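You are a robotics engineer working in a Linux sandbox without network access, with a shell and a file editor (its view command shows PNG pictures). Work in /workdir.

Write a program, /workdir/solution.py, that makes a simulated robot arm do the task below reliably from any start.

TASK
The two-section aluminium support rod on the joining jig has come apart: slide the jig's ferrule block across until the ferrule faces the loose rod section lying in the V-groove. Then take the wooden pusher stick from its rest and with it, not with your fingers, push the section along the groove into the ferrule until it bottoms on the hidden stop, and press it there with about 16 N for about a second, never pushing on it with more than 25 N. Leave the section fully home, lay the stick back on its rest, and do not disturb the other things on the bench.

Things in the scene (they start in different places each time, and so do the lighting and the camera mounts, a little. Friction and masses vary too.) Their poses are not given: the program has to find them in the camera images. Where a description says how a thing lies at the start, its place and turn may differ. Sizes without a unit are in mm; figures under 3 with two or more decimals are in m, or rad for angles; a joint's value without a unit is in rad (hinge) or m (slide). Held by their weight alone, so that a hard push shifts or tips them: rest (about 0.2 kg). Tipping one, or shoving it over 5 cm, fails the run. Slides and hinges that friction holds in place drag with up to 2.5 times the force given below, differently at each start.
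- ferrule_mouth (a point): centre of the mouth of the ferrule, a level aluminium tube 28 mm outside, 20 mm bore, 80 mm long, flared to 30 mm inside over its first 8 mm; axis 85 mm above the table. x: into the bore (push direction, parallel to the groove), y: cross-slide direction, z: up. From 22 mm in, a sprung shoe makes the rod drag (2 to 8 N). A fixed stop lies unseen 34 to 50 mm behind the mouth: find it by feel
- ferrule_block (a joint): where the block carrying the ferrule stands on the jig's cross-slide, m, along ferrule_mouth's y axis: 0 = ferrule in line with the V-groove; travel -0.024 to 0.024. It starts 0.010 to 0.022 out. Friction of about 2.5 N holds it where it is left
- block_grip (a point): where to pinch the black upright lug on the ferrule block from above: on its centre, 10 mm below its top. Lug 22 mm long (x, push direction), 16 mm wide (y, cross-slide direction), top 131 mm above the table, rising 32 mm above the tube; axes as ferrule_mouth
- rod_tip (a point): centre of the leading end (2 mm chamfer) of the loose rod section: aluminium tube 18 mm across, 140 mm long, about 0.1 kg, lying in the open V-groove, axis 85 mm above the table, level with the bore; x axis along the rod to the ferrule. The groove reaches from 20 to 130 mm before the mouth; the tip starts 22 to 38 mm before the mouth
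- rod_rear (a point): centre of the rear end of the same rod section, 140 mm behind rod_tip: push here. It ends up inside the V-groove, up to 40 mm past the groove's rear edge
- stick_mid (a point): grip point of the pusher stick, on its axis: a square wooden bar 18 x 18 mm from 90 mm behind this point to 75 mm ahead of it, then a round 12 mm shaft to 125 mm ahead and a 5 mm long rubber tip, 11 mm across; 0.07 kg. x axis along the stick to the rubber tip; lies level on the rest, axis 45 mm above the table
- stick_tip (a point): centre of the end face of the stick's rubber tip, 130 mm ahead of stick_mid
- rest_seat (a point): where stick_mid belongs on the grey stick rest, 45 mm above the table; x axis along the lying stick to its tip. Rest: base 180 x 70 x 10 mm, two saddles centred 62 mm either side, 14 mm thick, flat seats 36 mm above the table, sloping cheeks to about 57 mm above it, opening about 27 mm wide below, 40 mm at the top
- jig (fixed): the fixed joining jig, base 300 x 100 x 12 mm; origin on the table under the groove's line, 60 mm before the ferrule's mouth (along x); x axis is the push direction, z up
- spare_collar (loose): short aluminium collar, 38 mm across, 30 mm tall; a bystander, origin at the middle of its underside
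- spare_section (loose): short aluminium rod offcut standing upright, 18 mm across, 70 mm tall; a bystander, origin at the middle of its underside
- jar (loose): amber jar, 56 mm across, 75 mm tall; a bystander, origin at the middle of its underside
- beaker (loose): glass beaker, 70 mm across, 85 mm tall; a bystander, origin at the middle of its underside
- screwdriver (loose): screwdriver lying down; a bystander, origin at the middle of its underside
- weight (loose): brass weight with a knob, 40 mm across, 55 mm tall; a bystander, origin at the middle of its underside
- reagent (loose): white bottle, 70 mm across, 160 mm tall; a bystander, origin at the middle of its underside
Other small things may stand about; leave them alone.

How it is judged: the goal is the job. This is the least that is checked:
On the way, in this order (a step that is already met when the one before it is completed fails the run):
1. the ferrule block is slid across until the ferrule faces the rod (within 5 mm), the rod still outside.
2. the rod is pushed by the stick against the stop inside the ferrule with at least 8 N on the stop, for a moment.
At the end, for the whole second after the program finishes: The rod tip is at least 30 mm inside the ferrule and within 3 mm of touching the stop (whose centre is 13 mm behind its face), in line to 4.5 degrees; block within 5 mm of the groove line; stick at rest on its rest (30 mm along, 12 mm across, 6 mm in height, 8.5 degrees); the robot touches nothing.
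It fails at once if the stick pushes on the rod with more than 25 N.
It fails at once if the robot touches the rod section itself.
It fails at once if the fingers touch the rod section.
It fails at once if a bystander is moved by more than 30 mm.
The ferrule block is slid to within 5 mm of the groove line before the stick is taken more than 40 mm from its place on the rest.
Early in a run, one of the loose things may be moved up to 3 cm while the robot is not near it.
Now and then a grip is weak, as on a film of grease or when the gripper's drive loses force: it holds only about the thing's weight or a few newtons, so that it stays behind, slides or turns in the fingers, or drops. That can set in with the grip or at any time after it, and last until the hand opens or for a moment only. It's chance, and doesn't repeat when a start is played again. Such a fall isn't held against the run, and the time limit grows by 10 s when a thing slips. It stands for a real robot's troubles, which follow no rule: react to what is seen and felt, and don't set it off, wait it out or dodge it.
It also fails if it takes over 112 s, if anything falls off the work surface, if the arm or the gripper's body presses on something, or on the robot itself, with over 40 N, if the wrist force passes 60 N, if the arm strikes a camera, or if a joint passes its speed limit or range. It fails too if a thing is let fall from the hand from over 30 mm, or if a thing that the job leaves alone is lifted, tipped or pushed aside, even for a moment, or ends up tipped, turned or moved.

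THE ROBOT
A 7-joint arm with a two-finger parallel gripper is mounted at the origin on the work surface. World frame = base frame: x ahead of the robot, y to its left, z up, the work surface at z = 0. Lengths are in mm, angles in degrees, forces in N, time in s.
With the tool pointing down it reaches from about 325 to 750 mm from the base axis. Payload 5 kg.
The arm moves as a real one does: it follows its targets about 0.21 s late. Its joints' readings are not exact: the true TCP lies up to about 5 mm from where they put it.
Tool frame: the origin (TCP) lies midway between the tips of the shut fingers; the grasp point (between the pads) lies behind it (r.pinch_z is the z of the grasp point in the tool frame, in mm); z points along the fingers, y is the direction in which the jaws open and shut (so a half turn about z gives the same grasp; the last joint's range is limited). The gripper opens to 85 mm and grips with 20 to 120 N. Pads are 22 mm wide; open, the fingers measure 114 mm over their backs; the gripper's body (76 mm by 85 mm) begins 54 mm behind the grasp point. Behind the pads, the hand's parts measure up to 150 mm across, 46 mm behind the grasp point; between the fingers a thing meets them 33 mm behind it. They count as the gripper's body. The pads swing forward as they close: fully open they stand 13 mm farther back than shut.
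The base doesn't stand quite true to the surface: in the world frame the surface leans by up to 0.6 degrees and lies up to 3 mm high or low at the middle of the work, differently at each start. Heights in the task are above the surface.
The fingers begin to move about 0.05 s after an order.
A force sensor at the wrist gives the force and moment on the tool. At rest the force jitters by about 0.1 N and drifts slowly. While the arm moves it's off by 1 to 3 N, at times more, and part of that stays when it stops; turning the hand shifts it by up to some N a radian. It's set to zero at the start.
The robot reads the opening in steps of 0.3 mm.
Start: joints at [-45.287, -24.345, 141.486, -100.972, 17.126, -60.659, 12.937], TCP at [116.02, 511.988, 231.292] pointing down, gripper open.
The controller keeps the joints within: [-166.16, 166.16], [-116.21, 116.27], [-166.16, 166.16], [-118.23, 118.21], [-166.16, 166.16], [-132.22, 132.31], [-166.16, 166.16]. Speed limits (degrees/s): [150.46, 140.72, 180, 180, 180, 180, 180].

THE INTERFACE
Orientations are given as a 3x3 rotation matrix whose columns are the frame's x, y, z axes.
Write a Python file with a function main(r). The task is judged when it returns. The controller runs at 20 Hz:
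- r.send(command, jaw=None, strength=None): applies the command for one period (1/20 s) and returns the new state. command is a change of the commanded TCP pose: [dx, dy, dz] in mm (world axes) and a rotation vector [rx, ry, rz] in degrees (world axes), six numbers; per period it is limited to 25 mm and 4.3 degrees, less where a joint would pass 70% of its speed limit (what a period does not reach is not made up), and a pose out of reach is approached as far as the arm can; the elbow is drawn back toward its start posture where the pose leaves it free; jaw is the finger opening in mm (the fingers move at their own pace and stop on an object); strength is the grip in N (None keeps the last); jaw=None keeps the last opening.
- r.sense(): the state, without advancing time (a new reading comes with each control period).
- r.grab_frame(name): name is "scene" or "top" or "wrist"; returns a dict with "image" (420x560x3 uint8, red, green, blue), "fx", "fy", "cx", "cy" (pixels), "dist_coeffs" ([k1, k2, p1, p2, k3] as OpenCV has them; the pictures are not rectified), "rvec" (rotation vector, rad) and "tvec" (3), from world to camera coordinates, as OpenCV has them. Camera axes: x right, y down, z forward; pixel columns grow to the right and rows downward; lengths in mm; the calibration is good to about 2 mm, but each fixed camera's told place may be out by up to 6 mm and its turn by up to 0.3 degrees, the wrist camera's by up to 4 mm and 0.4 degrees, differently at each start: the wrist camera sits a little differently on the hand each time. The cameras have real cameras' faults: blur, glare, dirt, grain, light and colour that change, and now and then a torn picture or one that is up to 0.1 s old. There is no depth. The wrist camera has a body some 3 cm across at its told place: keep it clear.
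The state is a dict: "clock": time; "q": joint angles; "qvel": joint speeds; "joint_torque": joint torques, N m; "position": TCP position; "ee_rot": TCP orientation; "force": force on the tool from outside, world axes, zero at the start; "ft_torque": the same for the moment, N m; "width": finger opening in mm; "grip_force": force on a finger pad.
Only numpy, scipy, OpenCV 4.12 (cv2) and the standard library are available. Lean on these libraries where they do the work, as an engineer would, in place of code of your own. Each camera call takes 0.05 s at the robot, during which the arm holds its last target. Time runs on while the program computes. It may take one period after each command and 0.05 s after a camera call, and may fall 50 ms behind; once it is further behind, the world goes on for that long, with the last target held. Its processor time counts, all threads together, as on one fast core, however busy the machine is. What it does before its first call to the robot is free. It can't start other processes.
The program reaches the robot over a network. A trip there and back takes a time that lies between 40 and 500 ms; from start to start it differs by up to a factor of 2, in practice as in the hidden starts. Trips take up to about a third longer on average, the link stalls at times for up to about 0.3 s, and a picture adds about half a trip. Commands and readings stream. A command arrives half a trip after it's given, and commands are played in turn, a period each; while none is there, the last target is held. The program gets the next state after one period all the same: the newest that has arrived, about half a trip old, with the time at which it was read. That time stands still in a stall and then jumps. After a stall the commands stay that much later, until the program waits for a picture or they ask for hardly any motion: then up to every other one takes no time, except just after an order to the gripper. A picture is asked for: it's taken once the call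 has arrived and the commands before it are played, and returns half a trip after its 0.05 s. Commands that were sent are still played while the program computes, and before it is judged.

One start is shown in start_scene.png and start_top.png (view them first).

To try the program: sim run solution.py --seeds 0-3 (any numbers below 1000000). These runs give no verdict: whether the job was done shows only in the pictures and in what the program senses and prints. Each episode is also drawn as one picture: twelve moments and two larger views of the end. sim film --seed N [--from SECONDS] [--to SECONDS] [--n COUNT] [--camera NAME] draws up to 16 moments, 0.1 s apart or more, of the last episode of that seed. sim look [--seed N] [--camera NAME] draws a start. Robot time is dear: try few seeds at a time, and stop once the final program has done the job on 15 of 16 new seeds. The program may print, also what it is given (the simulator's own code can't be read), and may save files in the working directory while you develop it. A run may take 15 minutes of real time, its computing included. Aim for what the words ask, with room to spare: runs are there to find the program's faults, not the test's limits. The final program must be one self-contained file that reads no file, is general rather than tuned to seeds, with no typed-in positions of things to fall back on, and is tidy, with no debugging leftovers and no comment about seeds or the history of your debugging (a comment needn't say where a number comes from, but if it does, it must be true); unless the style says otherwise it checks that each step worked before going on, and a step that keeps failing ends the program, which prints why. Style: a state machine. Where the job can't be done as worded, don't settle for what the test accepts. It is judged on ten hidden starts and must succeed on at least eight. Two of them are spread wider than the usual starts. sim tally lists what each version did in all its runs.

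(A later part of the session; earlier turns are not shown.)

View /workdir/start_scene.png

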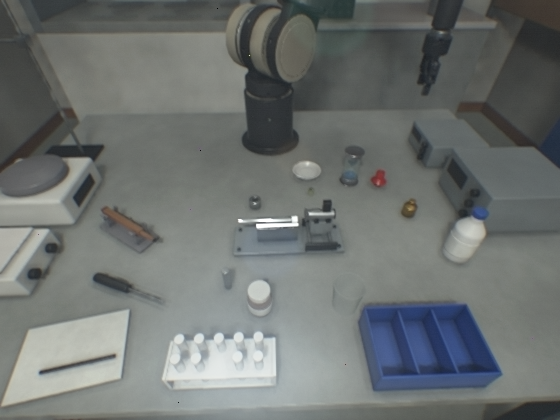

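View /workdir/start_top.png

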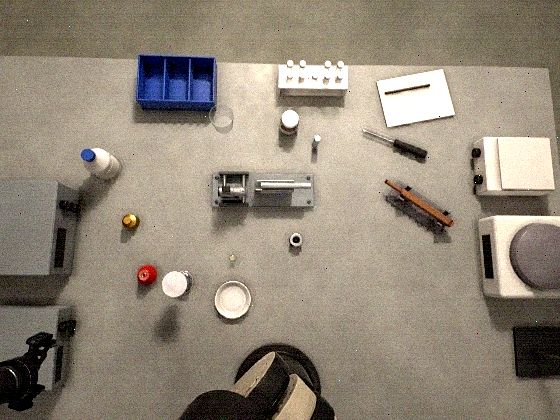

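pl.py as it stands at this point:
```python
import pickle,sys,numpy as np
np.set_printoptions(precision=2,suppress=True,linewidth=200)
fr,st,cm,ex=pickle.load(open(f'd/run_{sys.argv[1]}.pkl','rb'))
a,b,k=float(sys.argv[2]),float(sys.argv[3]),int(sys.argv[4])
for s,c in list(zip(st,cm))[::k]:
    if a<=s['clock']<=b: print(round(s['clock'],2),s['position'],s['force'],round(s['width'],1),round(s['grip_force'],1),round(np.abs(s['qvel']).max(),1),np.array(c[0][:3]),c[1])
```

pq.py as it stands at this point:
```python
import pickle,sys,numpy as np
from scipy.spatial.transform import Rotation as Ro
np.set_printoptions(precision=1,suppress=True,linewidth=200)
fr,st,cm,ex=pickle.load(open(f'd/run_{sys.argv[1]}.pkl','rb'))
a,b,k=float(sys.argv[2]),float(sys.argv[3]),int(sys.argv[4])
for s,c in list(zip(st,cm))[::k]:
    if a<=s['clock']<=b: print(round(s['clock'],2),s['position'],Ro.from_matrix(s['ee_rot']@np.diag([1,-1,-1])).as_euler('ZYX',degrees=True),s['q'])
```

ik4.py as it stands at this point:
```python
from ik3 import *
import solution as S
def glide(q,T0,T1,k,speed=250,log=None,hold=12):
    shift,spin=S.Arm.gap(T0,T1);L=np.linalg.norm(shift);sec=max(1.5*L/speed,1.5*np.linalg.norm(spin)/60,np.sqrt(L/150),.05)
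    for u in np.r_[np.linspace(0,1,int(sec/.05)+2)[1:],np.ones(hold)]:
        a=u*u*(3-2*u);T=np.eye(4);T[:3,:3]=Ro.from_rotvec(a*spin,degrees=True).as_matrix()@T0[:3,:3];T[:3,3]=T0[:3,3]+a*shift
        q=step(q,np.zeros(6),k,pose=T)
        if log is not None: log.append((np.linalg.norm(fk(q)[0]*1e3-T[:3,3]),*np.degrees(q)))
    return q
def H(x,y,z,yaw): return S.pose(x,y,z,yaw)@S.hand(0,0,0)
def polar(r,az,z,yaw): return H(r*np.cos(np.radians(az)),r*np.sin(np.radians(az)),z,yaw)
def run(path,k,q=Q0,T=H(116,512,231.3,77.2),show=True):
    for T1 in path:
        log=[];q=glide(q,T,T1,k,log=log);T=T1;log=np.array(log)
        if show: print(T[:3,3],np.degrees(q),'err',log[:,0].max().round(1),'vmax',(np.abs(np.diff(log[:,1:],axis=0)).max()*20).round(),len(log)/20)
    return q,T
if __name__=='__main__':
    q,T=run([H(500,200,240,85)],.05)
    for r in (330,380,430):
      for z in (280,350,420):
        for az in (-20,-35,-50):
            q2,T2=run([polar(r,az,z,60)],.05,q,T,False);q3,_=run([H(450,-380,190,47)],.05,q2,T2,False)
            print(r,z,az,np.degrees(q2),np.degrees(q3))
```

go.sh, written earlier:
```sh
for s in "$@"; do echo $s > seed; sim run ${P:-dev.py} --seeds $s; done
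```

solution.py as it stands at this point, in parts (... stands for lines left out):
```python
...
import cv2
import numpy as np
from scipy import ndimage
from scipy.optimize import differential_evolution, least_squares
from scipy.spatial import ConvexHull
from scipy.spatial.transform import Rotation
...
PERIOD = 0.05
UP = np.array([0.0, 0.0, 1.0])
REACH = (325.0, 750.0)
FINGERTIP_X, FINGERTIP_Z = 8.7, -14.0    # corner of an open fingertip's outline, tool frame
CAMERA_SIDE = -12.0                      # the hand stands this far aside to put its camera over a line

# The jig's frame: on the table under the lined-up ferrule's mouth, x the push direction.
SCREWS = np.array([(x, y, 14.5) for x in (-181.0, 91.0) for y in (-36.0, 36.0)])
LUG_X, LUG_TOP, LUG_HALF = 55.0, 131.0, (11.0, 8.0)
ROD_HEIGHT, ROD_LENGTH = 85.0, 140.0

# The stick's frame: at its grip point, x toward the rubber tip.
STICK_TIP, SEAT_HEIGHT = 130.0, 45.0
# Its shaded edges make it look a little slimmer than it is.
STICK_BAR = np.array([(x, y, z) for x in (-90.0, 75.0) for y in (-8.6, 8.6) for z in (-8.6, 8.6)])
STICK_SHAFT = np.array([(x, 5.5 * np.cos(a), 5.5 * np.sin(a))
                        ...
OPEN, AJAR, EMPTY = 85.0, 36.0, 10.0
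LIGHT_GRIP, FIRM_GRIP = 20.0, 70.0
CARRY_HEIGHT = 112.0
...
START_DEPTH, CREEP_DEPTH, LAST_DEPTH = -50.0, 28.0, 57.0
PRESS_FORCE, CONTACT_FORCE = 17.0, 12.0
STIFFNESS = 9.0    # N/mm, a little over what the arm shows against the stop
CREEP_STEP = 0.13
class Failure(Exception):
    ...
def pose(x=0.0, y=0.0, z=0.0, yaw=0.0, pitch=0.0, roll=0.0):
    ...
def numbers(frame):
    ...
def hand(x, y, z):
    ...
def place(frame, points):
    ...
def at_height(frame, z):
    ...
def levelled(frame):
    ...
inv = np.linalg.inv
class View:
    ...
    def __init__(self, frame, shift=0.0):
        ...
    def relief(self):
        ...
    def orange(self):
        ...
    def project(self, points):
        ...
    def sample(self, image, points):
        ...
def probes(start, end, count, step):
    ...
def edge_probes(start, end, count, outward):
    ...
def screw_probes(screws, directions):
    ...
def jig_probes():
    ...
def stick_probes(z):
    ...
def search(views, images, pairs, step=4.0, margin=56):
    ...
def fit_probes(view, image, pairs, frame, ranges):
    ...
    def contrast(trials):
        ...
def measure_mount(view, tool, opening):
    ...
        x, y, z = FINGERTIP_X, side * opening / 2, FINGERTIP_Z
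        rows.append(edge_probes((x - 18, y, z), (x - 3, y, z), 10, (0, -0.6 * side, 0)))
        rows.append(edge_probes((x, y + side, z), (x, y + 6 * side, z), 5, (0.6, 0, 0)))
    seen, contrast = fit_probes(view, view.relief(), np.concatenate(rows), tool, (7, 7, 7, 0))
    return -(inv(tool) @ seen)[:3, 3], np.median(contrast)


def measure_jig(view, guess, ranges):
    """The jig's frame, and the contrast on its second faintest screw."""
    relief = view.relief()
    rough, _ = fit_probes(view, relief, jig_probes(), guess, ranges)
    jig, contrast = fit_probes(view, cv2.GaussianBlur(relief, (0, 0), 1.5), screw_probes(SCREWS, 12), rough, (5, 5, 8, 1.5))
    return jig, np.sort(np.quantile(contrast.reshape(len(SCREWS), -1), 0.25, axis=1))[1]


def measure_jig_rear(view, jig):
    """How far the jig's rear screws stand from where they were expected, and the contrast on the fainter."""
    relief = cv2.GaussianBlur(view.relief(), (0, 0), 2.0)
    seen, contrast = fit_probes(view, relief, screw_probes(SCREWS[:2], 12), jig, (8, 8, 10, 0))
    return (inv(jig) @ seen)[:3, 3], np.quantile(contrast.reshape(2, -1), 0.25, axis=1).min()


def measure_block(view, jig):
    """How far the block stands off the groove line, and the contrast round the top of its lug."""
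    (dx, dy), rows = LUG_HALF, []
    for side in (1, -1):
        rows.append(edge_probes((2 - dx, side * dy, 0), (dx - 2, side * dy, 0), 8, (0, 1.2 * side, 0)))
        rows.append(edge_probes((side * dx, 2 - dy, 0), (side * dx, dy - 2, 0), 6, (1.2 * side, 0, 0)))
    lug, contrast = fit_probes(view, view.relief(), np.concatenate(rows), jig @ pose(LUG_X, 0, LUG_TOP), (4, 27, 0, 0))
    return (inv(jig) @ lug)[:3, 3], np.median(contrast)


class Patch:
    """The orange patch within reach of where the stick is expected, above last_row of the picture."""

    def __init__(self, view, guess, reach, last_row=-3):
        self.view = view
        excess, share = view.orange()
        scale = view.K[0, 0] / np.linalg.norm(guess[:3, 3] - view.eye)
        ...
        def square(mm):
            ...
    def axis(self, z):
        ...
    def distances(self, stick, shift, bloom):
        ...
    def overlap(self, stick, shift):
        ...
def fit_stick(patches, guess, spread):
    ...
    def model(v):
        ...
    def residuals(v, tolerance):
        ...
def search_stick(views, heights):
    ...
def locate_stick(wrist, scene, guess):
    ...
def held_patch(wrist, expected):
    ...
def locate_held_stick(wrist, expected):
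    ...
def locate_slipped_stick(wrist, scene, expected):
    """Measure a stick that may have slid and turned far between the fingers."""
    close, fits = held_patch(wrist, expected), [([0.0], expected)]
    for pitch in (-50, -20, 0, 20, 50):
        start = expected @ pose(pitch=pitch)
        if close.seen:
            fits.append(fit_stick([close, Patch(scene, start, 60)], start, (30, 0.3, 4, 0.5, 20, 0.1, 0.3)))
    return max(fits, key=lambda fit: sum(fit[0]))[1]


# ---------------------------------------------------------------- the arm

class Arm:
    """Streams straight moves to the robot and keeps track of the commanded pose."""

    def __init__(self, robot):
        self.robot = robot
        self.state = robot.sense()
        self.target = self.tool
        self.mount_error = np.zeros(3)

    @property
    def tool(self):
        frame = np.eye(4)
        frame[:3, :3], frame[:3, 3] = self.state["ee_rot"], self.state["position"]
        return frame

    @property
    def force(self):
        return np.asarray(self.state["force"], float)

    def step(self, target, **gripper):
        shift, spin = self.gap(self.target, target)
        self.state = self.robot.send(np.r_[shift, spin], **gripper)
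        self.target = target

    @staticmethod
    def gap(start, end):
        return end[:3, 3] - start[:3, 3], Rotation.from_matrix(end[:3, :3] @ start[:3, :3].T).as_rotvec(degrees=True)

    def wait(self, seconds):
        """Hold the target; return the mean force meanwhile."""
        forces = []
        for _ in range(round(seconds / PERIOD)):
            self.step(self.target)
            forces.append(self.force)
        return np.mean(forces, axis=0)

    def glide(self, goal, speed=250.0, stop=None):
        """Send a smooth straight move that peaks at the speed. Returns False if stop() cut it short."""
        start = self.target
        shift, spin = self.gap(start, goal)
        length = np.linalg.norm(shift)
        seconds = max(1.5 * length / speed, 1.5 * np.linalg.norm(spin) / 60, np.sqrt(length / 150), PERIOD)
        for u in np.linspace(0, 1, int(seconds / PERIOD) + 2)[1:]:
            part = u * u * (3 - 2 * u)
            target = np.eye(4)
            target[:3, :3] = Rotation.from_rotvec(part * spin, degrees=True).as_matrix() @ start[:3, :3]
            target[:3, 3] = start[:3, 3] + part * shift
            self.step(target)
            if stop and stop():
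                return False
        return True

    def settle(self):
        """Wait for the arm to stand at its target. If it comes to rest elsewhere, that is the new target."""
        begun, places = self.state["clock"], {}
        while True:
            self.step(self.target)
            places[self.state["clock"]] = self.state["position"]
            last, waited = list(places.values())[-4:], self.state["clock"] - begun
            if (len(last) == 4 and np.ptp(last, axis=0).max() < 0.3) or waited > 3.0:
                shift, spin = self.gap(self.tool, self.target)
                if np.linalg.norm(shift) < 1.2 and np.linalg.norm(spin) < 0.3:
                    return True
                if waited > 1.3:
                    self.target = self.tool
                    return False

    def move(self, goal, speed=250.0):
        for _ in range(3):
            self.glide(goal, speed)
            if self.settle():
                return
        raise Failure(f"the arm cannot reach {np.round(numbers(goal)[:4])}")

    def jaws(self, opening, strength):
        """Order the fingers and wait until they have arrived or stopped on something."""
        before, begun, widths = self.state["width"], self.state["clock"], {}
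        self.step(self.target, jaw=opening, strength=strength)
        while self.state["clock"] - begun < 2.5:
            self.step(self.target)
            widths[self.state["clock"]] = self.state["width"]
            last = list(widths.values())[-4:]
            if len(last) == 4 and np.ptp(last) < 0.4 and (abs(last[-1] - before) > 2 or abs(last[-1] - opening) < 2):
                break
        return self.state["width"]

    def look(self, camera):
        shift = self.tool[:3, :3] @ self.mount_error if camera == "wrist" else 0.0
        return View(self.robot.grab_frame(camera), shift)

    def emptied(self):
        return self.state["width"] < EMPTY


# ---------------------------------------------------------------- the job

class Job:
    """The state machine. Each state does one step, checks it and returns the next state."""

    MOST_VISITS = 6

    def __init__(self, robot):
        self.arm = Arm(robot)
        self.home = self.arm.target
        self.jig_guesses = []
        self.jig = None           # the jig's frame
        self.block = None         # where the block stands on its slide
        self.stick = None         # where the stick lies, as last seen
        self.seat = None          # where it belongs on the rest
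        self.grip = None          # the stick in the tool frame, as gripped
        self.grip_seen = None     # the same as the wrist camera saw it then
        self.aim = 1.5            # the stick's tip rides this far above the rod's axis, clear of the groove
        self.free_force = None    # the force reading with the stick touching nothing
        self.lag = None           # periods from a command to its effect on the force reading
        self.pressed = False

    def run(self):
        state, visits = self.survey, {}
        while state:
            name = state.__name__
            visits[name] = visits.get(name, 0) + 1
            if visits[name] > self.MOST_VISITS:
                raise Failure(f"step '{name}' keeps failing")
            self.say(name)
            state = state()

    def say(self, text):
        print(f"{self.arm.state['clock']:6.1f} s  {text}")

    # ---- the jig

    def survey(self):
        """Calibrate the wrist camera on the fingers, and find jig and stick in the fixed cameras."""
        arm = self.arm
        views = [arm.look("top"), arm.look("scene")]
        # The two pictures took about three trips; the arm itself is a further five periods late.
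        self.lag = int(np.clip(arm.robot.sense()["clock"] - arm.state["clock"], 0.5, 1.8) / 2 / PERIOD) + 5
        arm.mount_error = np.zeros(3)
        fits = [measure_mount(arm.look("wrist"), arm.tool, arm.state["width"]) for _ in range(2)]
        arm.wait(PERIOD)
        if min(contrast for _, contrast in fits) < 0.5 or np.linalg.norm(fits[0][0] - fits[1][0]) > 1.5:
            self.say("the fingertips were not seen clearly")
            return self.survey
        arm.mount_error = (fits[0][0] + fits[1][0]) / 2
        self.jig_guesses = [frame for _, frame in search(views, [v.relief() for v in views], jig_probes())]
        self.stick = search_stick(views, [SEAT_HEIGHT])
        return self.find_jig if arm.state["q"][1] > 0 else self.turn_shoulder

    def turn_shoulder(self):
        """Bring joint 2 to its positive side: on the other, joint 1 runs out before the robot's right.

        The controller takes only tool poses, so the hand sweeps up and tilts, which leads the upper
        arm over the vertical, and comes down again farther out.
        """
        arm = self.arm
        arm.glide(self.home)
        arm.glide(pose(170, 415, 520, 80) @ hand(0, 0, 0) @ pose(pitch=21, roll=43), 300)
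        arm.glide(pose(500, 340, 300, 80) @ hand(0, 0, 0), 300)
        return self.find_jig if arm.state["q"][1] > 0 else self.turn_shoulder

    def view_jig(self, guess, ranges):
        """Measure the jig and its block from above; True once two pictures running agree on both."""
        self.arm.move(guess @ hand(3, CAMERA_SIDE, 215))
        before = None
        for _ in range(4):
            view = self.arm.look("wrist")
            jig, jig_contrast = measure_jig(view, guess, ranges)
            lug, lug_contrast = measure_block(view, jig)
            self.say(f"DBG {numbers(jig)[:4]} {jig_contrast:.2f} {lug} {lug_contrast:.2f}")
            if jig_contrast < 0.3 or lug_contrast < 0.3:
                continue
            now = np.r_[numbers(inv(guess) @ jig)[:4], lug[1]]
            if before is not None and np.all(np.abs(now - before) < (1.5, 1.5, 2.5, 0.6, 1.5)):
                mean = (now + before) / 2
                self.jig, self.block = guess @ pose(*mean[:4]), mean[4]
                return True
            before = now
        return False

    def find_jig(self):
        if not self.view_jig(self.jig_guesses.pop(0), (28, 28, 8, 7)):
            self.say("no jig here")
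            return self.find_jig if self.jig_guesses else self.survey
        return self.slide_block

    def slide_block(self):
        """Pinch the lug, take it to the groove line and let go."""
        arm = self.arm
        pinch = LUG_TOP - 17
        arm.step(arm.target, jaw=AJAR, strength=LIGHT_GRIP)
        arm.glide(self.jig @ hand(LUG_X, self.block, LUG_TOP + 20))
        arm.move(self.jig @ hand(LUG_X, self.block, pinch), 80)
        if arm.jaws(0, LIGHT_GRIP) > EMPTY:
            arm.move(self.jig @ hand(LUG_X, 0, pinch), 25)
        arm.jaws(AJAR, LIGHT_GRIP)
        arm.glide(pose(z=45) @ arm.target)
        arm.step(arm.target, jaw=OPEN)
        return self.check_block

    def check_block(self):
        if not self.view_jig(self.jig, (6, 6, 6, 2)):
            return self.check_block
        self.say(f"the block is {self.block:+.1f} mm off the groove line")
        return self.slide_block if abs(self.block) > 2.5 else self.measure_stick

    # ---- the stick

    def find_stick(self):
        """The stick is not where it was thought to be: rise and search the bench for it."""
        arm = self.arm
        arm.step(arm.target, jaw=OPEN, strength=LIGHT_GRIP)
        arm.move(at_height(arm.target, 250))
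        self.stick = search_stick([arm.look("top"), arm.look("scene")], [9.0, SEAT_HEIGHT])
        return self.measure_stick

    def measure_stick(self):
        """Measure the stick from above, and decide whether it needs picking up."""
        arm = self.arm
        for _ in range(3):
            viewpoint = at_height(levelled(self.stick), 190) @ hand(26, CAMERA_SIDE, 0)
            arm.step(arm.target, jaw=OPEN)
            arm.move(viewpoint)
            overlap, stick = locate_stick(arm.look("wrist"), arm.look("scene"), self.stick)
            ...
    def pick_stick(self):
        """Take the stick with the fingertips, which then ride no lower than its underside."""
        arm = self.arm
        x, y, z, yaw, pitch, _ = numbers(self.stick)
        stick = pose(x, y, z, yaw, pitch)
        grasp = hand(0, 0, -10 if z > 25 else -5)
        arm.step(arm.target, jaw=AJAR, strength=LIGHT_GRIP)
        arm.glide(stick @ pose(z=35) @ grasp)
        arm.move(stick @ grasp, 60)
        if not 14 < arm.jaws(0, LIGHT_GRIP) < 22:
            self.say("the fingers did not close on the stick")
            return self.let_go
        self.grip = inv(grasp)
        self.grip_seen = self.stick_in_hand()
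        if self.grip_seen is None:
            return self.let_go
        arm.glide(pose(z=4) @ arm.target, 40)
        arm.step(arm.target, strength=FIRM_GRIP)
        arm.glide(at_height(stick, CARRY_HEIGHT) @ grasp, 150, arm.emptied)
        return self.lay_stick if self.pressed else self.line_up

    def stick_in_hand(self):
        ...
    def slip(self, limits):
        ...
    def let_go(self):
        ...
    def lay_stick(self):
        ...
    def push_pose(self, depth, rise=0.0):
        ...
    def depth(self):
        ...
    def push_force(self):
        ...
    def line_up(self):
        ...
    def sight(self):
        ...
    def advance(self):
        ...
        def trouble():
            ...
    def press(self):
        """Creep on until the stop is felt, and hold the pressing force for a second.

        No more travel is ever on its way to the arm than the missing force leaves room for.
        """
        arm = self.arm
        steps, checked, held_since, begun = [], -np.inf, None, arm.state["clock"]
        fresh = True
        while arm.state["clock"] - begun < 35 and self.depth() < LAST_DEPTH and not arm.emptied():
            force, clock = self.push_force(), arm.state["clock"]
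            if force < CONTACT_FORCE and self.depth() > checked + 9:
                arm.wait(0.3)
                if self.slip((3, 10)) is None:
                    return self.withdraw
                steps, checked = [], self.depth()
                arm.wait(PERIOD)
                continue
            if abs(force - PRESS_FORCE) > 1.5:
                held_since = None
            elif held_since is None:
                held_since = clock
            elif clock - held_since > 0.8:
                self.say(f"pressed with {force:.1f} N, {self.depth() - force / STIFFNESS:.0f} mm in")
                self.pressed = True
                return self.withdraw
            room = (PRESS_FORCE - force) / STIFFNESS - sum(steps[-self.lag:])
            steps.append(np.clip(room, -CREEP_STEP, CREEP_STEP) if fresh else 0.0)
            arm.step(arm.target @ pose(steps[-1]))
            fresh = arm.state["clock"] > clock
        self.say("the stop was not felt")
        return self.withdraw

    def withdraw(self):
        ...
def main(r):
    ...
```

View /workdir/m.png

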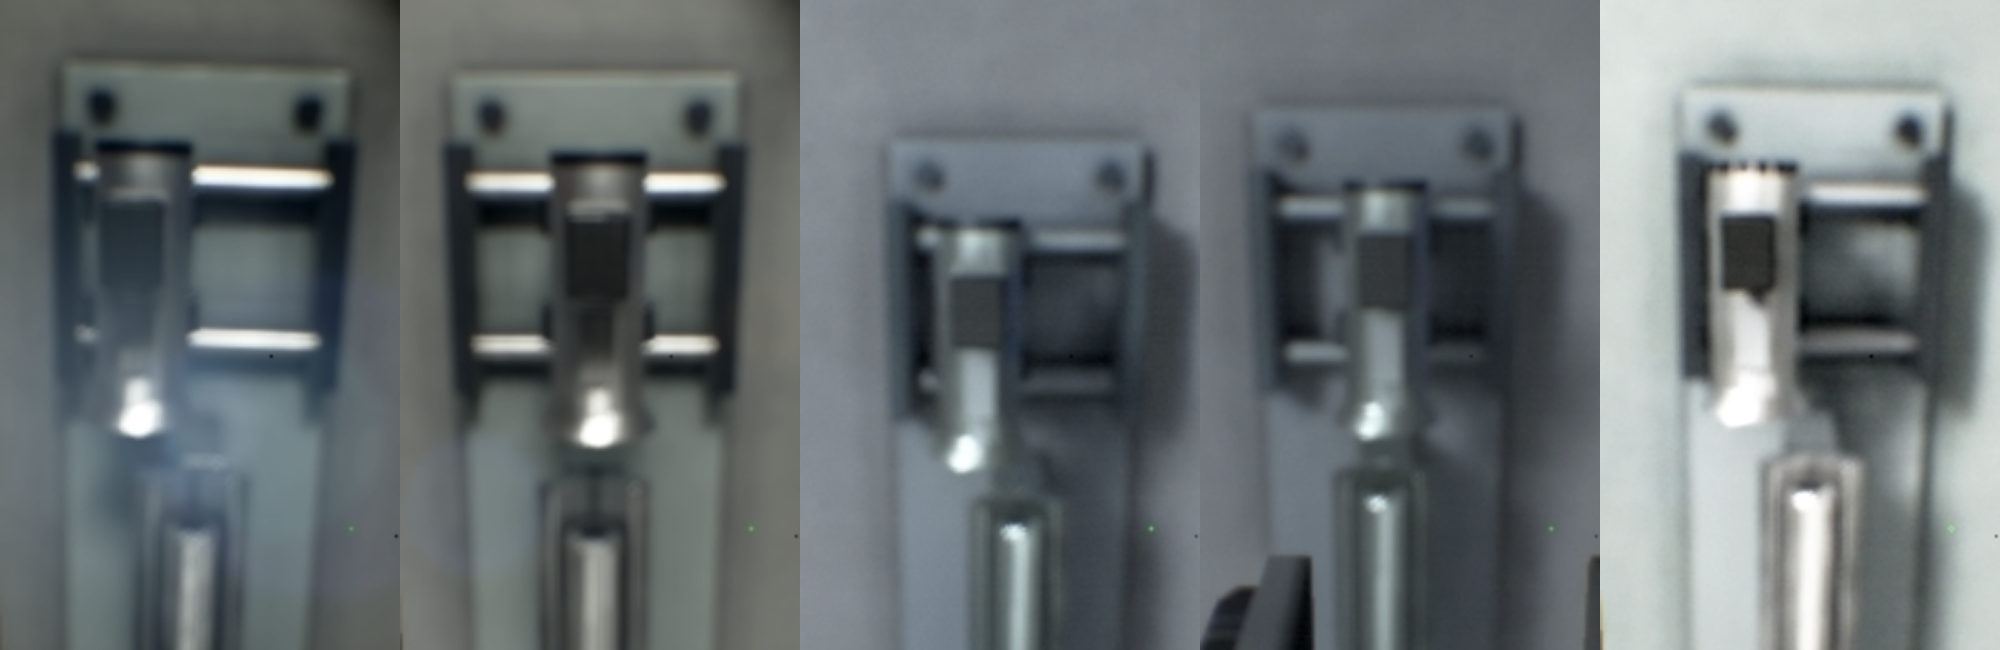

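```bash
cd /workdir; python3 - <<'E'
s=open('solution.py').read()
a=s.index("def measure_block");b=s.index("class Patch")
s=s[:a]+s[b:]
a=s.index("    def view_jig");b=s.index("    # ---- the stick")
s=s[:a]+'''    def find_jig(self):
        """Measure the jig from above the likeliest place; two pictures have to agree."""
        guess, fits = self.jig_guesses.pop(0), []
        self.arm.move(guess @ hand(3, CAMERA_SIDE, 215))
        for _ in range(4):
            jig, contrast = measure_jig(self.arm.look("wrist"), guess)
            self.say(f"DBG {numbers(jig)[:4]} {contrast:.2f} {numbers(inv(guess) @ jig)[:4]}")
            if contrast < 0.3:
                continue
            fit = numbers(inv(guess) @ jig)[:4]
            for other in fits:
                if np.all(np.abs(fit - other) < (1.5, 1.5, 2.5, 0.6)):
                    self.jig = guess @ pose(*(fit + other) / 2)
                    return self.slide_block
            fits.append(fit)
        self.say("no jig here")
        if not self.jig_guesses:
            raise Failure("the jig was not found")
        return self.find_jig

    def slide_block(self):
        """Straddle the lug's whole travel and close slowly: the jaws slide the block onto the groove line."""
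        arm = self.arm
        arm.step(arm.target, jaw=OPEN, strength=LIGHT_GRIP)
        arm.move(self.jig @ hand(LUG_X, 0, LUG_TOP + 5), 150)
        arm.move(self.jig @ hand(LUG_X, 0, LUG_TOP - 18), 60)
        for opening in np.arange(OPEN - 15, LUG_WIDTH, -2.0):
            arm.step(arm.target, jaw=opening)
        width = arm.jaws(0, LIGHT_GRIP)
        self.say(f"DBG width {width} {arm.force}")
        arm.jaws(AJAR, LIGHT_GRIP)
        if abs(width - LUG_WIDTH) > 2:
            self.say(f"the jaws stopped at {width:.0f} mm, not on the centred lug")
            arm.jaws(OPEN, LIGHT_GRIP)
            return self.slide_block
        arm.glide(at_height(arm.target, 190))
        return self.measure_stick

'''+s[b:]
s=s.replace("def measure_jig(view, guess, ranges)","def measure_jig(view, guess)").replace("jig_probes(), guess, ranges)","jig_probes(), guess, (28, 28, 8, 7))")
s=s.replace("LUG_X, LUG_TOP, LUG_HALF = 55.0, 131.0, (11.0, 8.0)","LUG_X, LUG_TOP, LUG_WIDTH = 55.0, 131.0, 16.0")
s=s.replace("        self.block = None         # where the block stands on its slide\n","")
a=s.index("    def jaws");b=s.index("    def look")
s=s[:a]+'''    def jaws(self, opening, strength):
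        """Order the fingers and wait until they have arrived or stopped on something; return the opening."""
        begun, widths = self.state["clock"], {}
        self.step(self.target, jaw=opening, strength=strength)
        while self.state["clock"] - begun < 2.5 and abs(self.state["width"] - opening) > 2:
            self.step(self.target)
            widths[self.state["clock"]] = self.state["width"]
            last = list(widths.values())[-4:]
            if self.state["clock"] - begun > self.lag + 0.2 and len(last) == 4 and np.ptp(last) < 0.4:
                break
        return self.state["width"]

'''+s[b:]
s=s.replace('''        self.mount_error = np.zeros(3)

    @property''','''        self.mount_error = np.zeros(3)
        self.lag = 0.0    # from giving a command to reading its effect

    @property''')
s=s.replace("        self.lag = None           # periods from a command to its effect on the force reading\n","")
s=s.replace('''the arm itself is a further five periods late.
        self.lag = int(np.clip(arm.robot.sense()["clock"] - arm.state["clock"], 0.5, 1.8) / 2 / PERIOD) + 5''','''the arm itself follows a quarter of a second late.
        arm.lag = np.clip(arm.robot.sense()["clock"] - arm.state["clock"], 0.5, 1.8) / 2 + 0.25''')
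s=s.replace("steps[-self.lag:]","steps[-round(arm.lag / PERIOD):]").replace("if waited > 1.3:","if waited > self.lag + 0.7:")
s=s.replace('''        arm.glide(stick @ pose(z=35) @ grasp)
''','''        arm.move(stick @ pose(z=26) @ grasp, 200)
''')
open('solution.py','w').write(s)
E
sed -i 's/job.lag/job.arm.lag/' dev.py; bash go.sh 2
```

```text
seed 2: stopped at 112.01 s: out of time (112.01 s, 2.66 s of it while the program computed)
  peaks (forces smoothed over 0.04 s; joint_speed as a share of its limit): {'wrist_N': 9.69, 'joint_speed': 0.4}
  printed:
       0.0 s  survey
       1.3 s  turn_shoulder
       5.9 s  find_jig
       7.7 s  DBG [489.04 252.5   -1.63  78.27] 2.30 [ 2.64 -0.59 -1.63 -1.73]
       7.7 s  DBG [489.09 252.73  -1.    78.22] 1.90 [ 2.88 -0.6  -1.   -1.78]
       7.7 s  slide_block
      14.2 s  DBG width 15.444 [-4.54  0.63  6.04]
      15.3 s  measure_stick
      20.6 s  DBG [ 420.62 -401.64   42.28   47.31   -0.08    0.1 ] 0.92
      20.6 s  pick_stick
      26.0 s  DBG held [-1.4   0.03 -0.52  0.01 -0.33 -0.01] 0.98
      27.3 s  line_up
      32.2 s  DBG held [-1.72 -0.78 -7.27  0.39 -4.45 -0.04] 0.96
      32.2 s  DBG slip [-0.7   2.58]
      32.8 s  sight
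      35.8 s  DBG rear (array([-4.52, -3.7 ,  5.33]), np.float32(2.5602148)) q [  -6.41   28.08   15.03 -117.2   -11.91  -36.23  -61.69]
      35.8 s  DBG rear (array([-4.43, -3.62,  5.1 ]), np.float32(2.711789)) q [  -6.41   28.08   15.03 -117.2   -11.91  -36.23  -61.69]
      35.8 s  advance
      39.4 s  press
      39.7 s  DBG held [-1.84  0.15  0.22 -0.98  6.01  0.04] 0.96
      39.7 s  DBG slip [ -1.26 -13.62]
      39.7 s  DBG held [-1.81  0.18  0.18 -0.98  6.02  0.05] 0.96
      39.7 s  DBG slip [ -1.23 -13.69]
      39.7 s  the stick has slipped in the fingers
      39.7 s  withdraw
      42.1 s  lay_stick
      45.6 s  DBG held [-0.53  0.23 -2.03  0.07 -0.6   0.  ] 0.98
      45.6 s  DBG slip [ 0.85 -0.91]
      48.5 s  let_go
      49.4 s  measure_stick
      51.4 s  DBG [ 420.95 -401.78   42.26   47.27   -0.08    0.18] 0.92
      51.4 s  pick_stick
      56.5 s  DBG held [-1.29  0.04 -0.29 -0.04 -0.03 -0.01] 0.98
      57.8 s  line_up
      62.8 s  DBG held [-1.64 -0.86 -7.9   0.49 -5.34 -0.06] 0.97
      62.8 s  DBG slip [-0.92  4.42]
      62.8 s  DBG held [-1.67 -0.85 -8.02  0.52 -5.6  -0.06] 0.97
      62.8 s  DBG slip [-1.    4.89]
      62.8 s  the stick has slipped in the fingers
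      62.8 s  withdraw
      64.1 s  lay_stick
      67.9 s  DBG held [-1.46  0.14 -0.9  -0.23  0.76  0.02] 0.98
      67.9 s  DBG slip [-0.19 -2.39]
      70.9 s  let_go
      71.9 s  measure_stick
      73.8 s  DBG [ 421.12 -401.77   41.99   47.24   -0.08    0.16] 0.92
      73.8 s  pick_stick
      79.2 s  DBG held [-1.36  0.07 -0.02 -0.07 -0.28 -0.  ] 0.97
      80.4 s  line_up
      85.4 s  DBG held [-1.74 -0.88 -7.35  0.44 -5.14 -0.06] 0.98
      85.4 s  DBG slip [-0.89  3.67]
      86.0 s  sight
      88.9 s  DBG rear (array([-4.26, -3.66,  5.91]), np.float32(2.6780415)) q [  -6.42   28.08   15.03 -117.2   -11.91  -36.23  -61.69]
      88.9 s  DBG rear (array([-4.16, -3.69,  5.68]), np.float32(2.7696998)) q [  -6.42   28.08   15.03 -117.2   -11.91  -36.23  -61.69]
      88.9 s  advance
      92.5 s  press
      92.8 s  DBG held [-1.81  0.12  0.52 -1.05  6.1   0.05] 0.97
      92.8 s  DBG slip [ -1.27 -13.89]
      92.8 s  DBG held [-1.79  0.13  0.49 -1.04  5.91  0.04] 0.96
      92.8 s  DBG slip [ -1.21 -13.51]
      92.8 s  the stick has slipped in the fingers
      92.8 s  withdraw
      95.2 s  lay_stick
      99.0 s  DBG held [-1.39  0.11 -1.37 -0.11 -0.51  0.01] 0.97
      99.0 s  DBG slip [-0.04 -0.84]
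     101.9 s  let_go
     102.9 s  measure_stick
     104.9 s  DBG [ 420.92 -401.83   42.05   47.36   -0.09    0.2 ] 0.93
     104.9 s  pick_stick
     110.2 s  DBG held [-1.28  0.03  0.14 -0.06 -0.17 -0.01] 0.97
     111.5 s  line_up
    mount [ 2.36 -0.72 -1.15] lag 0.5083500000000001
seed 2 drawn, picture: /workdir/pics/film_23_2.png
1 run
```

```bash
cd /workdir; cat > held.py <<'E'
from solution import *
import pickle,sys
np.set_printoptions(precision=2,suppress=True,linewidth=200)
def tool(s):
    T=np.eye(4);T[:3,:3]=s['ee_rot'];T[:3,3]=s['position'];return T
ims=[]
for seed in sys.argv[2:]:
  fr,st,cm,ex=pickle.load(open(f'd/run_{seed}.pkl','rb'));n=0
  for i,(c,f,s) in enumerate(fr):
    if c!='wrist' or not 10<s['width']<22 or n>=int(sys.argv[1]): continue
    n+=1
    v=View(f,s['ee_rot']@ex['mount']);g=tool(s)@inv(hand(0,0,-10));p=held_patch(v,g);o,k=locate_held_stick(v,g);print(seed,i,round(s['clock'],1),numbers(inv(g)@k),place(inv(g)@k,[130,0,0]),round(o,2),s['force'])
    im=cv2.resize(v.colour[...,::-1].astype('u1'),None,fx=2,fy=2)
    for q in p.rim: im[int(q[1]*2+1),int(q[0]*2+1)]=(0,255,0)
    ims.append(im[:620,380:800])
while len(ims)%5: ims.append(0*ims[0])
cv2.imwrite('m.png',np.vstack([np.hstack(ims[i:i+5]) for i in range(0,min(len(ims),15),5)]))
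E
python3 held.py 10 2; python3 pl.py 2 32 42 6 | cut -c1-70
```

View /workdir/m.png

```text
2 8 26.3 [-1.41  0.03 -0.54  0.03 -0.34 -0.01] [128.59   0.09   0.22] 0.98 [-0.96 -0.88  3.45]
2 9 32.5 [-1.59 -0.83 -7.19  0.4  -4.4  -0.04] [128.02   0.06   2.79] 0.96 [-0.03 -0.02 -0.77]
2 10 36.1 [-1.96  0.23 -0.66 -0.78  5.01  0.07] [127.53  -1.54 -12.02] 0.95 [-0.31 -0.36 -0.81]
2 11 36.4 [-1.86  0.04 -0.48 -0.86  5.09  0.05] [127.62  -1.9  -12.  ] 0.97 [-0.15 -0.24 -0.96]
2 12 40.1 [-1.89  0.15  0.3  -0.99  6.07  0.04] [127.37  -2.08 -13.45] 0.96 [-0.52 -1.18 -0.95]
2 13 40.4 [-1.85  0.16  0.25 -0.99  6.05  0.05] [127.4   -2.08 -13.45] 0.96 [-0.34 -1.22 -0.8 ]
2 14 46.1 [-1.5   0.09 -1.84 -0.09 -0.53  0.  ] [128.5   -0.11  -0.63] 0.98 [-0.1  -0.23 -0.86]
2 17 56.9 [-1.31  0.06 -0.29 -0.03 -0.02 -0.  ] [128.69  -0.01  -0.24] 0.98 [-0.93 -0.3   3.25]
2 18 63.1 [-1.56 -0.94 -7.76  0.49 -5.25 -0.06] [127.89   0.17   4.15] 0.97 [-0.03 -0.16 -0.76]
2 19 63.5 [-1.56 -0.93 -7.88  0.52 -5.52 -0.06] [127.83   0.24   4.62] 0.97 [ 0.03 -0.01 -0.75]
32.65 [423.9 -60.6  75.2] [-0.22 -0.13 -0.88] 16.3 73.5 0.2 [0. 0. 0.]
32.95 [423.88 -60.62  75.2 ] [-0.13 -0.11 -0.79] 16.3 73.5 0.1 [0.22 1
33.26 [424.01 -59.63  75.2 ] [-0.12 -0.42 -0.71] 16.3 73.5 2.4 [0.45 2
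33.55 [424.96 -51.01  74.98] [-0.46 -0.25 -0.38] 16.3 73.5 5.4 [0.5  2
33.85 [425.12 -37.38  74.03] [-0.65 -0.54 -0.77] 16.3 73.5 6.3 [0.36 1
34.15 [424.77 -24.58  73.09] [-0.04 -0.3  -0.39] 16.3 73.5 5.1 [0.04 0
34.45 [424.66 -17.29  72.55] [-0.24 -0.38 -0.95] 16.3 73.5 1.7 [0. 0. 
34.74 [430.29 -16.12  74.31] [-0.62 -0.18 -1.09] 16.3 73.5 0.7 [0. 0. 
35.03 [431.58 -15.72  74.72] [-0.5  -0.45 -1.1 ] 16.3 73.5 0.2 [0. 0. 
35.36 [431.92 -15.64  74.83] [-0.4  -0.36 -0.9 ] 16.3 73.5 0.1 [0. 0. 
35.66 [431.95 -15.62  74.81] [-0.47 -0.48 -0.96] 16.3 73.5 0.2 [0. 0. 
36.58 [433.26 -15.48  75.18] [-0.18 -0.28 -0.88] 16.3 73.5 0.1 [0.05 0
36.88 [433.4  -15.46  75.22] [-0.06 -0.35 -0.9 ] 16.3 73.5 0.6 [0.12 0
37.17 [433.97 -13.21  75.19] [ 0.23 -0.34 -0.92] 16.3 73.5 1.5 [0.17 0
37.48 [434.73  -8.98  75.19] [ 0.11 -0.18 -0.58] 16.3 73.5 2.1 [0.2  0
37.59 [435.07  -7.19  75.19] [ 0.14 -0.75 -0.24] 16.3 73.5 2.4 [0.2  0
38.08 [436.36  -0.9   75.19] [-0.13 -0.72 -0.54] 16.3 73.5 1.9 [0.17 0
38.38 [437.51   4.47  75.18] [-0.1  -0.47 -0.41] 16.3 73.5 2.4 [0.12 0
38.68 [438.42   9.39  75.17] [-1.06 -1.7  -0.26] 16.3 73.6 2.0 [0.05 0
38.98 [439.4   13.35  75.18] [-0.22 -0.85 -0.67] 16.3 73.5 1.3 [0. 0. 
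39.28 [439.78  15.42  75.18] [-0.48 -1.03 -1.  ] 16.3 73.5 0.4 [0. 0. 
39.58 [439.83  15.62  75.2 ] [-0.54 -1.3  -0.9 ] 16.3 73.5 0.1 [0. 0. 
40.61 [439.81  15.69  75.16] [-0.41 -1.3  -0.84] 16.3 73.5 0.1 [-0.37 
40.89 [439.79  15.16  75.17] [ 0.09  0.3  -0.89] 16.3 73.5 4.4 [-0.91 
41.2 [435.98  -2.93  75.01] [-0.16  0.02 -0.31] 16.3 73.5 12.5 [-0.95 
41.51 [430.49 -30.26  75.28] [ 0.26 -0.39 -0.49] 16.3 73.5 13.9 [-0.49
41.81 [425.7  -52.64  75.14] [-0.14 -0.42 -1.31] 16.3 73.5 8.5 [0.   0
```

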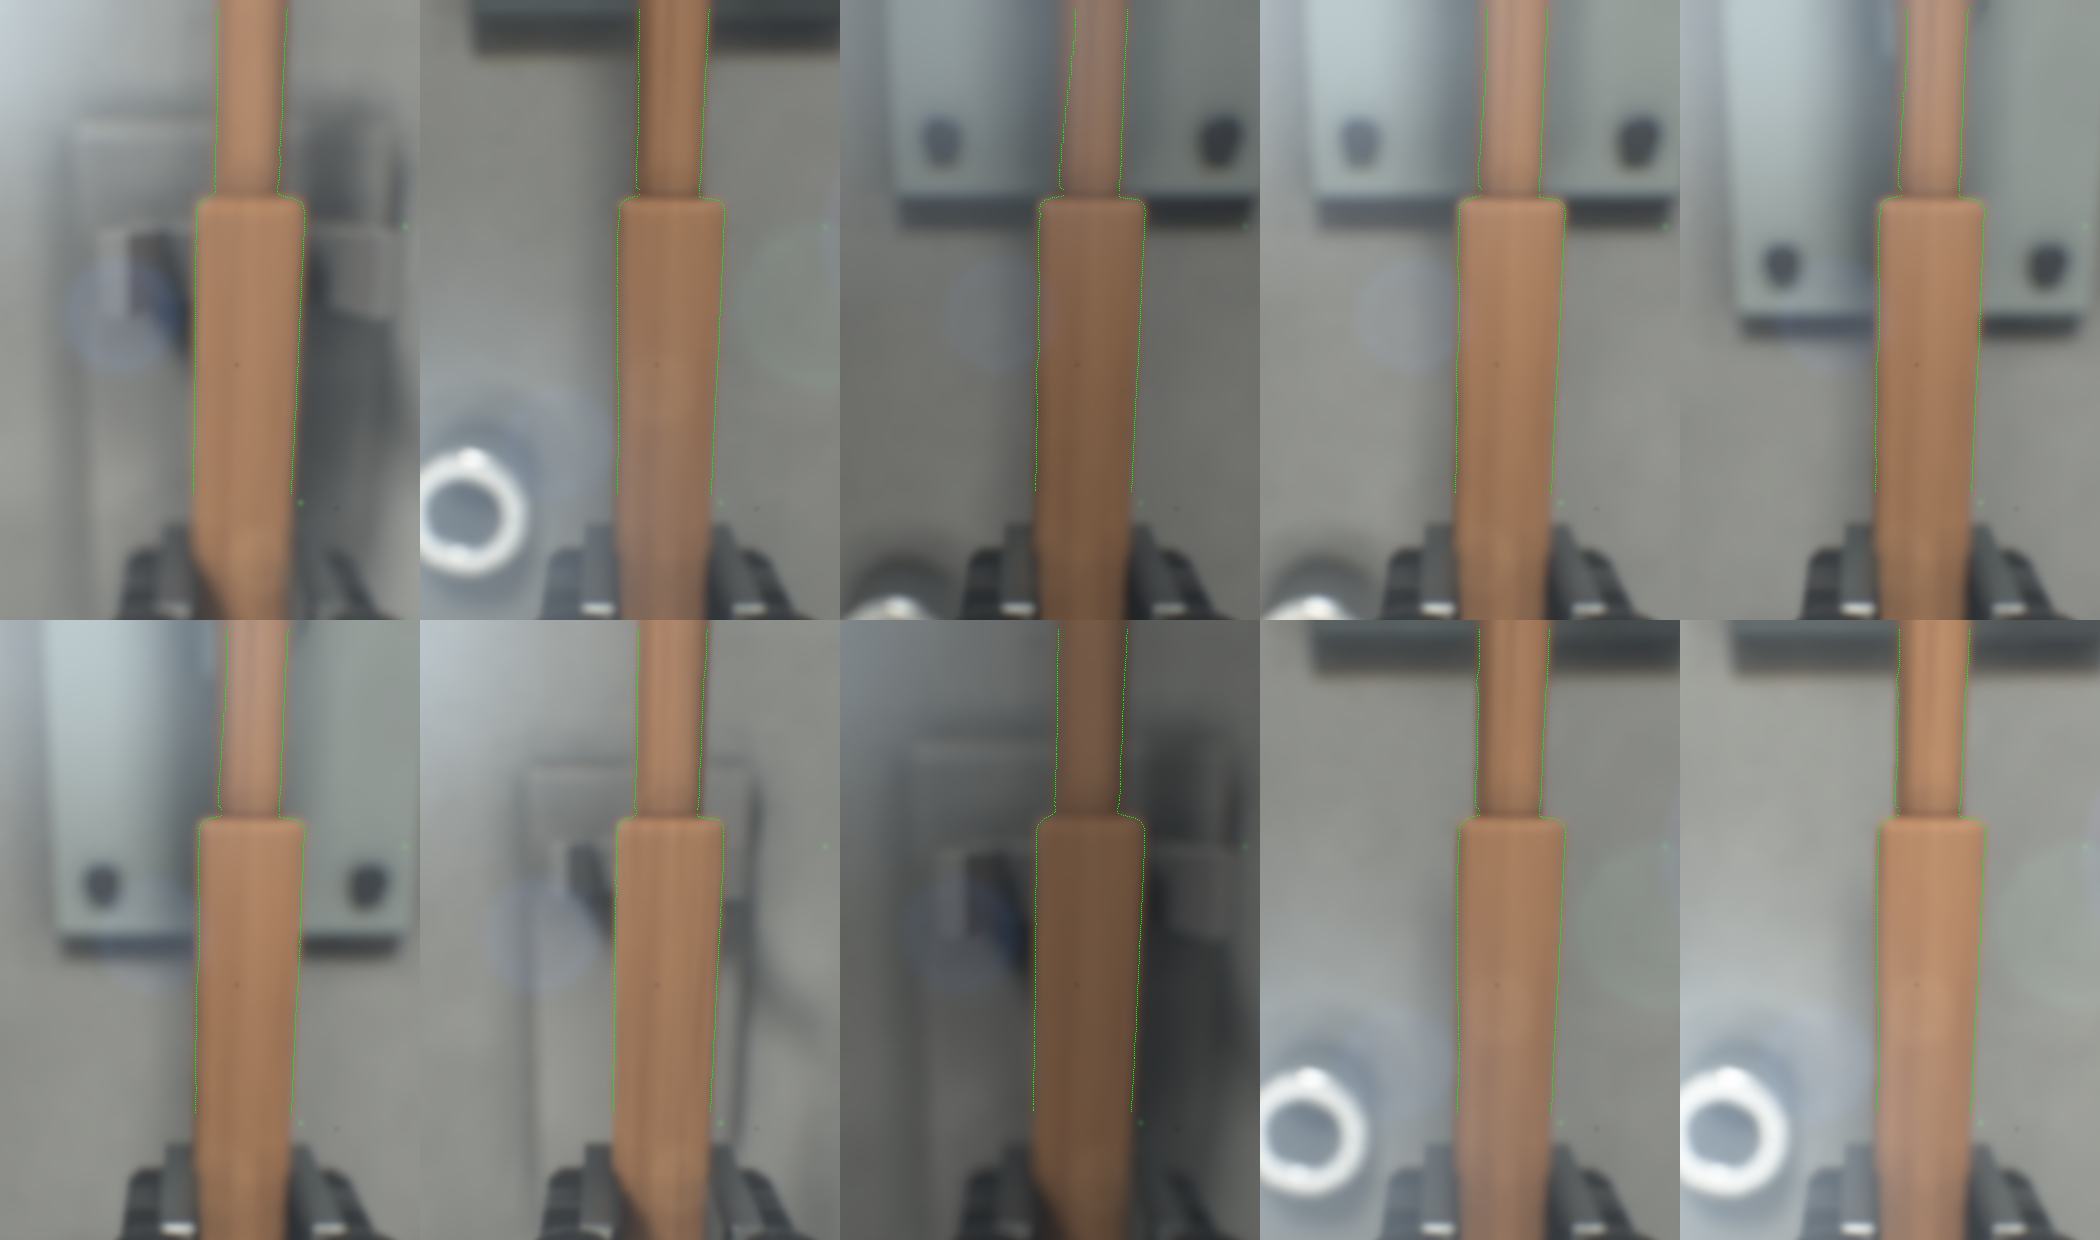

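```bash
cd /workdir; python3 pq.py 2 27 38 4; python3 - <<'E'
from ik4 import *
fr,st,cm,ex=pickle.load(open('d/run_2.pkl','rb'));q=Q0
for i,(s,c) in enumerate(zip(st,cm)):
    q=step(q,c[0],.05)
    if 29<s['clock']<36 and i%6==0: print(round(s['clock'],2),fk(q)[0]*1e3,np.degrees(q))
E
```

```text
27.17 [ 420.6 -400.2   51. ] [47.3 -0.2  0.2] [ -84.6   47.9   69.6 -108.   -51.   -63.   -41.7]
27.37 [ 421.  -402.7   78.2] [47.3 -0.  -0.2] [ -85.6   45.2   71.5 -107.2  -48.1  -64.8  -43. ]
27.58 [ 420.9 -403.5   99.1] [47.2  0.1 -0.3] [ -86.4   43.2   73.1 -106.5  -45.8  -66.4  -44.1]
27.77 [ 420.5 -398.7  100.5] [47.5 -0.1  0.1] [ -86.6   43.    73.5 -106.8  -45.2  -66.6  -44.3]
27.98 [ 420.2 -385.7  100.3] [48.6 -0.2  0.2] [ -86.6   42.1   74.2 -108.7  -44.7  -65.7  -43.9]
28.17 [ 420.8 -367.1  102.4] [50.4 -0.1 -0. ] [ -86.3   40.4   75.  -111.5  -44.   -64.1  -43.3]
28.36 [ 421.8 -340.1  102.2] [52.9 -0.2 -0. ] [ -85.2   38.2   75.3 -114.9  -42.6  -61.6  -43. ]
28.57 [ 420.  -304.8  100. ] [55.9 -0.4  0.3] [ -79.1   33.5   68.5 -117.3  -37.8  -55.8  -46.7]
28.77 [ 421.5 -269.5  103.2] [59.4  0.2  0.1] [ -68.3   28.6   57.  -117.9  -31.6  -50.3  -52.6]
28.98 [ 424.2 -230.5  104. ] [62.9  0.1 -0.1] [ -56.6   25.9   46.1 -117.9  -26.   -46.4  -58. ]
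29.18 [ 425.4 -191.2  103.8] [66.4 -0.  -0.2] [ -45.8   24.6   37.1 -117.9  -21.3  -43.8  -62. ]
29.38 [ 426.2 -154.1  103.9] [69.8 -0.1 -0.2] [ -36.2   24.    30.2 -117.9  -17.7  -42.2  -64.8]
29.58 [ 426.6 -119.4  103.9] [72.9 -0.1 -0.3] [ -28.1   23.7   25.1 -117.9  -15.   -41.1  -66.4]
29.78 [426.7 -91.9 103.9] [75.4 -0.1 -0.3] [ -22.1   23.6   22.  -117.9  -13.3  -40.5  -67.1]
29.98 [426.6 -72.  103.8] [77.2 -0.1 -0.3] [ -18.1   23.6   20.2 -117.9  -12.3  -40.2  -67.3]
30.16 [426.2 -63.3 103.7] [78.  -0.1 -0.3] [ -16.4   23.6   19.4 -117.9  -11.9  -40.1  -67.3]
30.37 [426.6 -62.3  99.1] [78.  -0.1 -0.4] [ -15.3   24.2   18.3 -117.9  -11.8  -39.1  -67.4]
30.57 [424.3 -60.8  82. ] [78.2 -0.   0.1] [ -13.3   26.7   16.  -117.9  -11.8  -36.9  -67.6]
30.63 [423.4 -59.9  77.8] [78.3 -0.   0.3] [ -12.9   27.3   15.6 -117.9  -11.8  -36.5  -67.6]
30.98 [425.9 -60.8  77.1] [78.2 -0.1 -0.3] [ -12.5   27.4   15.  -117.9  -11.8  -35.8  -67.7]
31.18 [425.8 -60.9  76.7] [78.2 -0.1 -0.2] [ -12.5   27.5   15.  -117.9  -11.8  -35.7  -67.7]
31.37 [425.2 -60.7  75.8] [78.2 -0.1 -0.1] [ -12.5   27.6   15.  -117.9  -11.8  -35.7  -67.7]
31.58 [425.1 -60.5  75.7] [78.2 -0.  -0.1] [ -12.4   27.6   15.  -117.9  -11.8  -35.7  -67.7]
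31.77 [425.2 -60.5  75.7] [78.2 -0.  -0.1] [ -12.4   27.6   15.  -117.9  -11.8  -35.7  -67.7]
31.98 [424.5 -60.8  75.6] [78.2 -0.  -0.1] [ -12.3   27.6   14.8 -117.9  -11.7  -35.7  -67.8]
32.18 [424.  -60.5  75.2] [78.3  0.  -0. ] [ -12.2   27.7   14.7 -117.9  -11.6  -35.7  -67.9]
32.75 [423.9 -60.6  75.2] [78.3  0.  -0. ] [ -12.2   27.7   14.7 -117.9  -11.6  -35.7  -67.9]
32.95 [423.9 -60.6  75.2] [78.3  0.  -0. ] [ -12.2   27.7   14.7 -117.9  -11.6  -35.7  -67.9]
33.14 [423.9 -60.6  75.2] [78.3  0.  -0. ] [ -12.2   27.7   14.7 -117.9  -11.6  -35.7  -67.9]
33.36 [424.3 -57.5  75.2] [78.2  0.  -0. ] [ -11.8   27.7   14.7 -117.9  -11.6  -35.7  -67.4]
33.55 [425. -51.  75.] [78.2  0.   0. ] [ -10.9   27.7   14.7 -117.9  -11.6  -35.7  -66.5]
33.76 [425.1 -41.6  74.3] [78.3  0.   0.2] [  -9.7   27.8   14.8 -117.9  -11.7  -35.8  -65.3]
33.96 [425.1 -32.4  73.7] [78.3  0.1  0.4] [  -8.5   27.9   14.9 -117.9  -11.8  -36.   -64. ]
34.15 [424.8 -24.6  73.1] [78.3  0.2  0.6] [  -7.5   28.    14.9 -117.9  -11.8  -36.1  -62.9]
34.36 [424.3 -18.7  72.5] [78.4  0.2  0.7] [  -6.7   28.    15.  -117.9  -11.9  -36.2  -62.1]
34.47 [425.  -17.1  72.6] [78.4  0.2  0.7] [  -6.5   28.1   15.  -117.9  -11.9  -36.2  -61.9]
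34.74 [430.3 -16.1  74.3] [78.2  0.1  0.2] [  -6.5   28.1   15.  -117.4  -11.9  -36.2  -61.7]
34.94 [431.4 -15.8  74.7] [78.3  0.   0.2] [  -6.4   28.1   15.  -117.3  -11.9  -36.2  -61.7]
35.15 [431.8 -15.7  74.8] [78.3  0.   0.1] [  -6.4   28.1   15.  -117.2  -11.9  -36.2  -61.7]
35.36 [431.9 -15.6  74.8] [78.3  0.   0.1] [  -6.4   28.1   15.  -117.2  -11.9  -36.2  -61.7]
35.55 [432.  -15.6  74.8] [78.3  0.   0.1] [  -6.4   28.1   15.  -117.2  -11.9  -36.2  -61.7]
35.75 [432.2 -15.6  74.9] [78.3  0.   0.1] [  -6.4   28.1   15.  -117.2  -11.9  -36.2  -61.7]
36.58 [433.3 -15.5  75.2] [78.3  0.   0. ] [  -6.4   28.1   15.  -117.1  -11.9  -36.2  -61.7]
36.78 [433.3 -15.5  75.2] [78.2 -0.   0. ] [  -6.4   28.1   15.  -117.1  -11.9  -36.2  -61.7]
36.98 [433.6 -15.2  75.2] [78.2 -0.  -0. ] [  -6.4   28.1   15.  -117.1  -11.9  -36.2  -61.6]
37.17 [434.  -13.2  75.2] [78.2 -0.  -0. ] [  -6.1   28.1   15.1 -117.   -12.   -36.3  -61.3]
37.38 [434.4 -10.5  75.2] [78.2 -0.  -0. ] [  -5.8   28.2   15.1 -117.   -12.   -36.3  -61. ]
37.57 [435.   -7.6  75.2] [78.2 -0.  -0. ] [  -5.4   28.2   15.1 -116.9  -12.   -36.4  -60.6]
37.59 [435.1  -7.2  75.2] [78.2 -0.  -0. ] [  -5.4   28.2   15.1 -116.9  -12.   -36.4  -60.5]
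37.98 [436.2  -1.5  75.1] [78.3 -0.  -0. ] [  -4.7   28.3   15.2 -116.7  -12.1  -36.5  -59.8]
29.27 [ 423.2 -106.9  102.6] [ -25.3   23.6   23.5 -118.2  -14.1  -40.8  -66.9]
29.58 [423.6 -73.4 102.6] [ -18.5   23.6   20.4 -118.2  -12.4  -40.2  -67.2]
29.88 [423.7 -60.8 102.6] [ -16.2   23.6   19.6 -118.2  -12.   -40.1  -67.2]
30.16 [423.8 -60.9  82.7] [ -13.6   26.4   16.4 -118.2  -12.   -36.9  -67.4]
30.48 [423.8 -60.9  75.7] [ -12.9   27.5   15.5 -118.2  -12.1  -35.8  -67.5]
30.63 [423.8 -60.9  75.7] [ -12.9   27.5   15.5 -118.2  -12.1  -35.8  -67.5]
31.07 [423.8 -60.9  75.7] [ -12.9   27.5   15.5 -118.2  -12.1  -35.8  -67.5]
31.37 [423.8 -60.9  75.7] [ -12.9   27.5   15.5 -118.2  -12.1  -35.8  -67.5]
31.68 [422.5 -61.   75.2] [ -12.6   27.5   15.2 -118.2  -11.9  -35.8  -67.7]
31.98 [422.5 -61.   75.2] [ -12.6   27.5   15.2 -118.2  -11.9  -35.8  -67.7]
32.65 [422.5 -61.   75.2] [ -12.6   27.5   15.2 -118.2  -11.9  -35.8  -67.7]
32.95 [423.  -58.6  75.2] [ -12.3   27.5   15.2 -118.2  -12.   -35.8  -67.3]
33.26 [425.2 -48.   75.2] [ -11.2   27.5   15.6 -118.2  -12.2  -35.9  -65.6]
33.55 [428.1 -33.8  75.2] [  -9.8   27.5   16.3 -118.2  -12.7  -36.   -63.3]
33.85 [430.7 -21.4  75.2] [  -8.8   27.5   17.  -118.2  -13.2  -36.2  -61.1]
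34.15 [431.7 -16.1  75.2] [  -8.4   27.5   17.4 -118.2  -13.5  -36.2  -60.2]
34.45 [431.7 -16.1  75.2] [  -8.4   27.5   17.4 -118.2  -13.5  -36.2  -60.2]
34.74 [431.7 -16.1  75.2] [  -8.4   27.5   17.4 -118.2  -13.5  -36.2  -60.2]
35.03 [431.7 -16.1  75.2] [  -8.4   27.5   17.4 -118.2  -13.5  -36.2  -60.2]
35.36 [431.7 -16.1  75.2] [  -8.4   27.5   17.4 -118.2  -13.5  -36.2  -60.2]
35.66 [433.  -16.1  75.6] [  -8.6   27.5   17.7 -118.2  -13.7  -36.2  -60. ]
```

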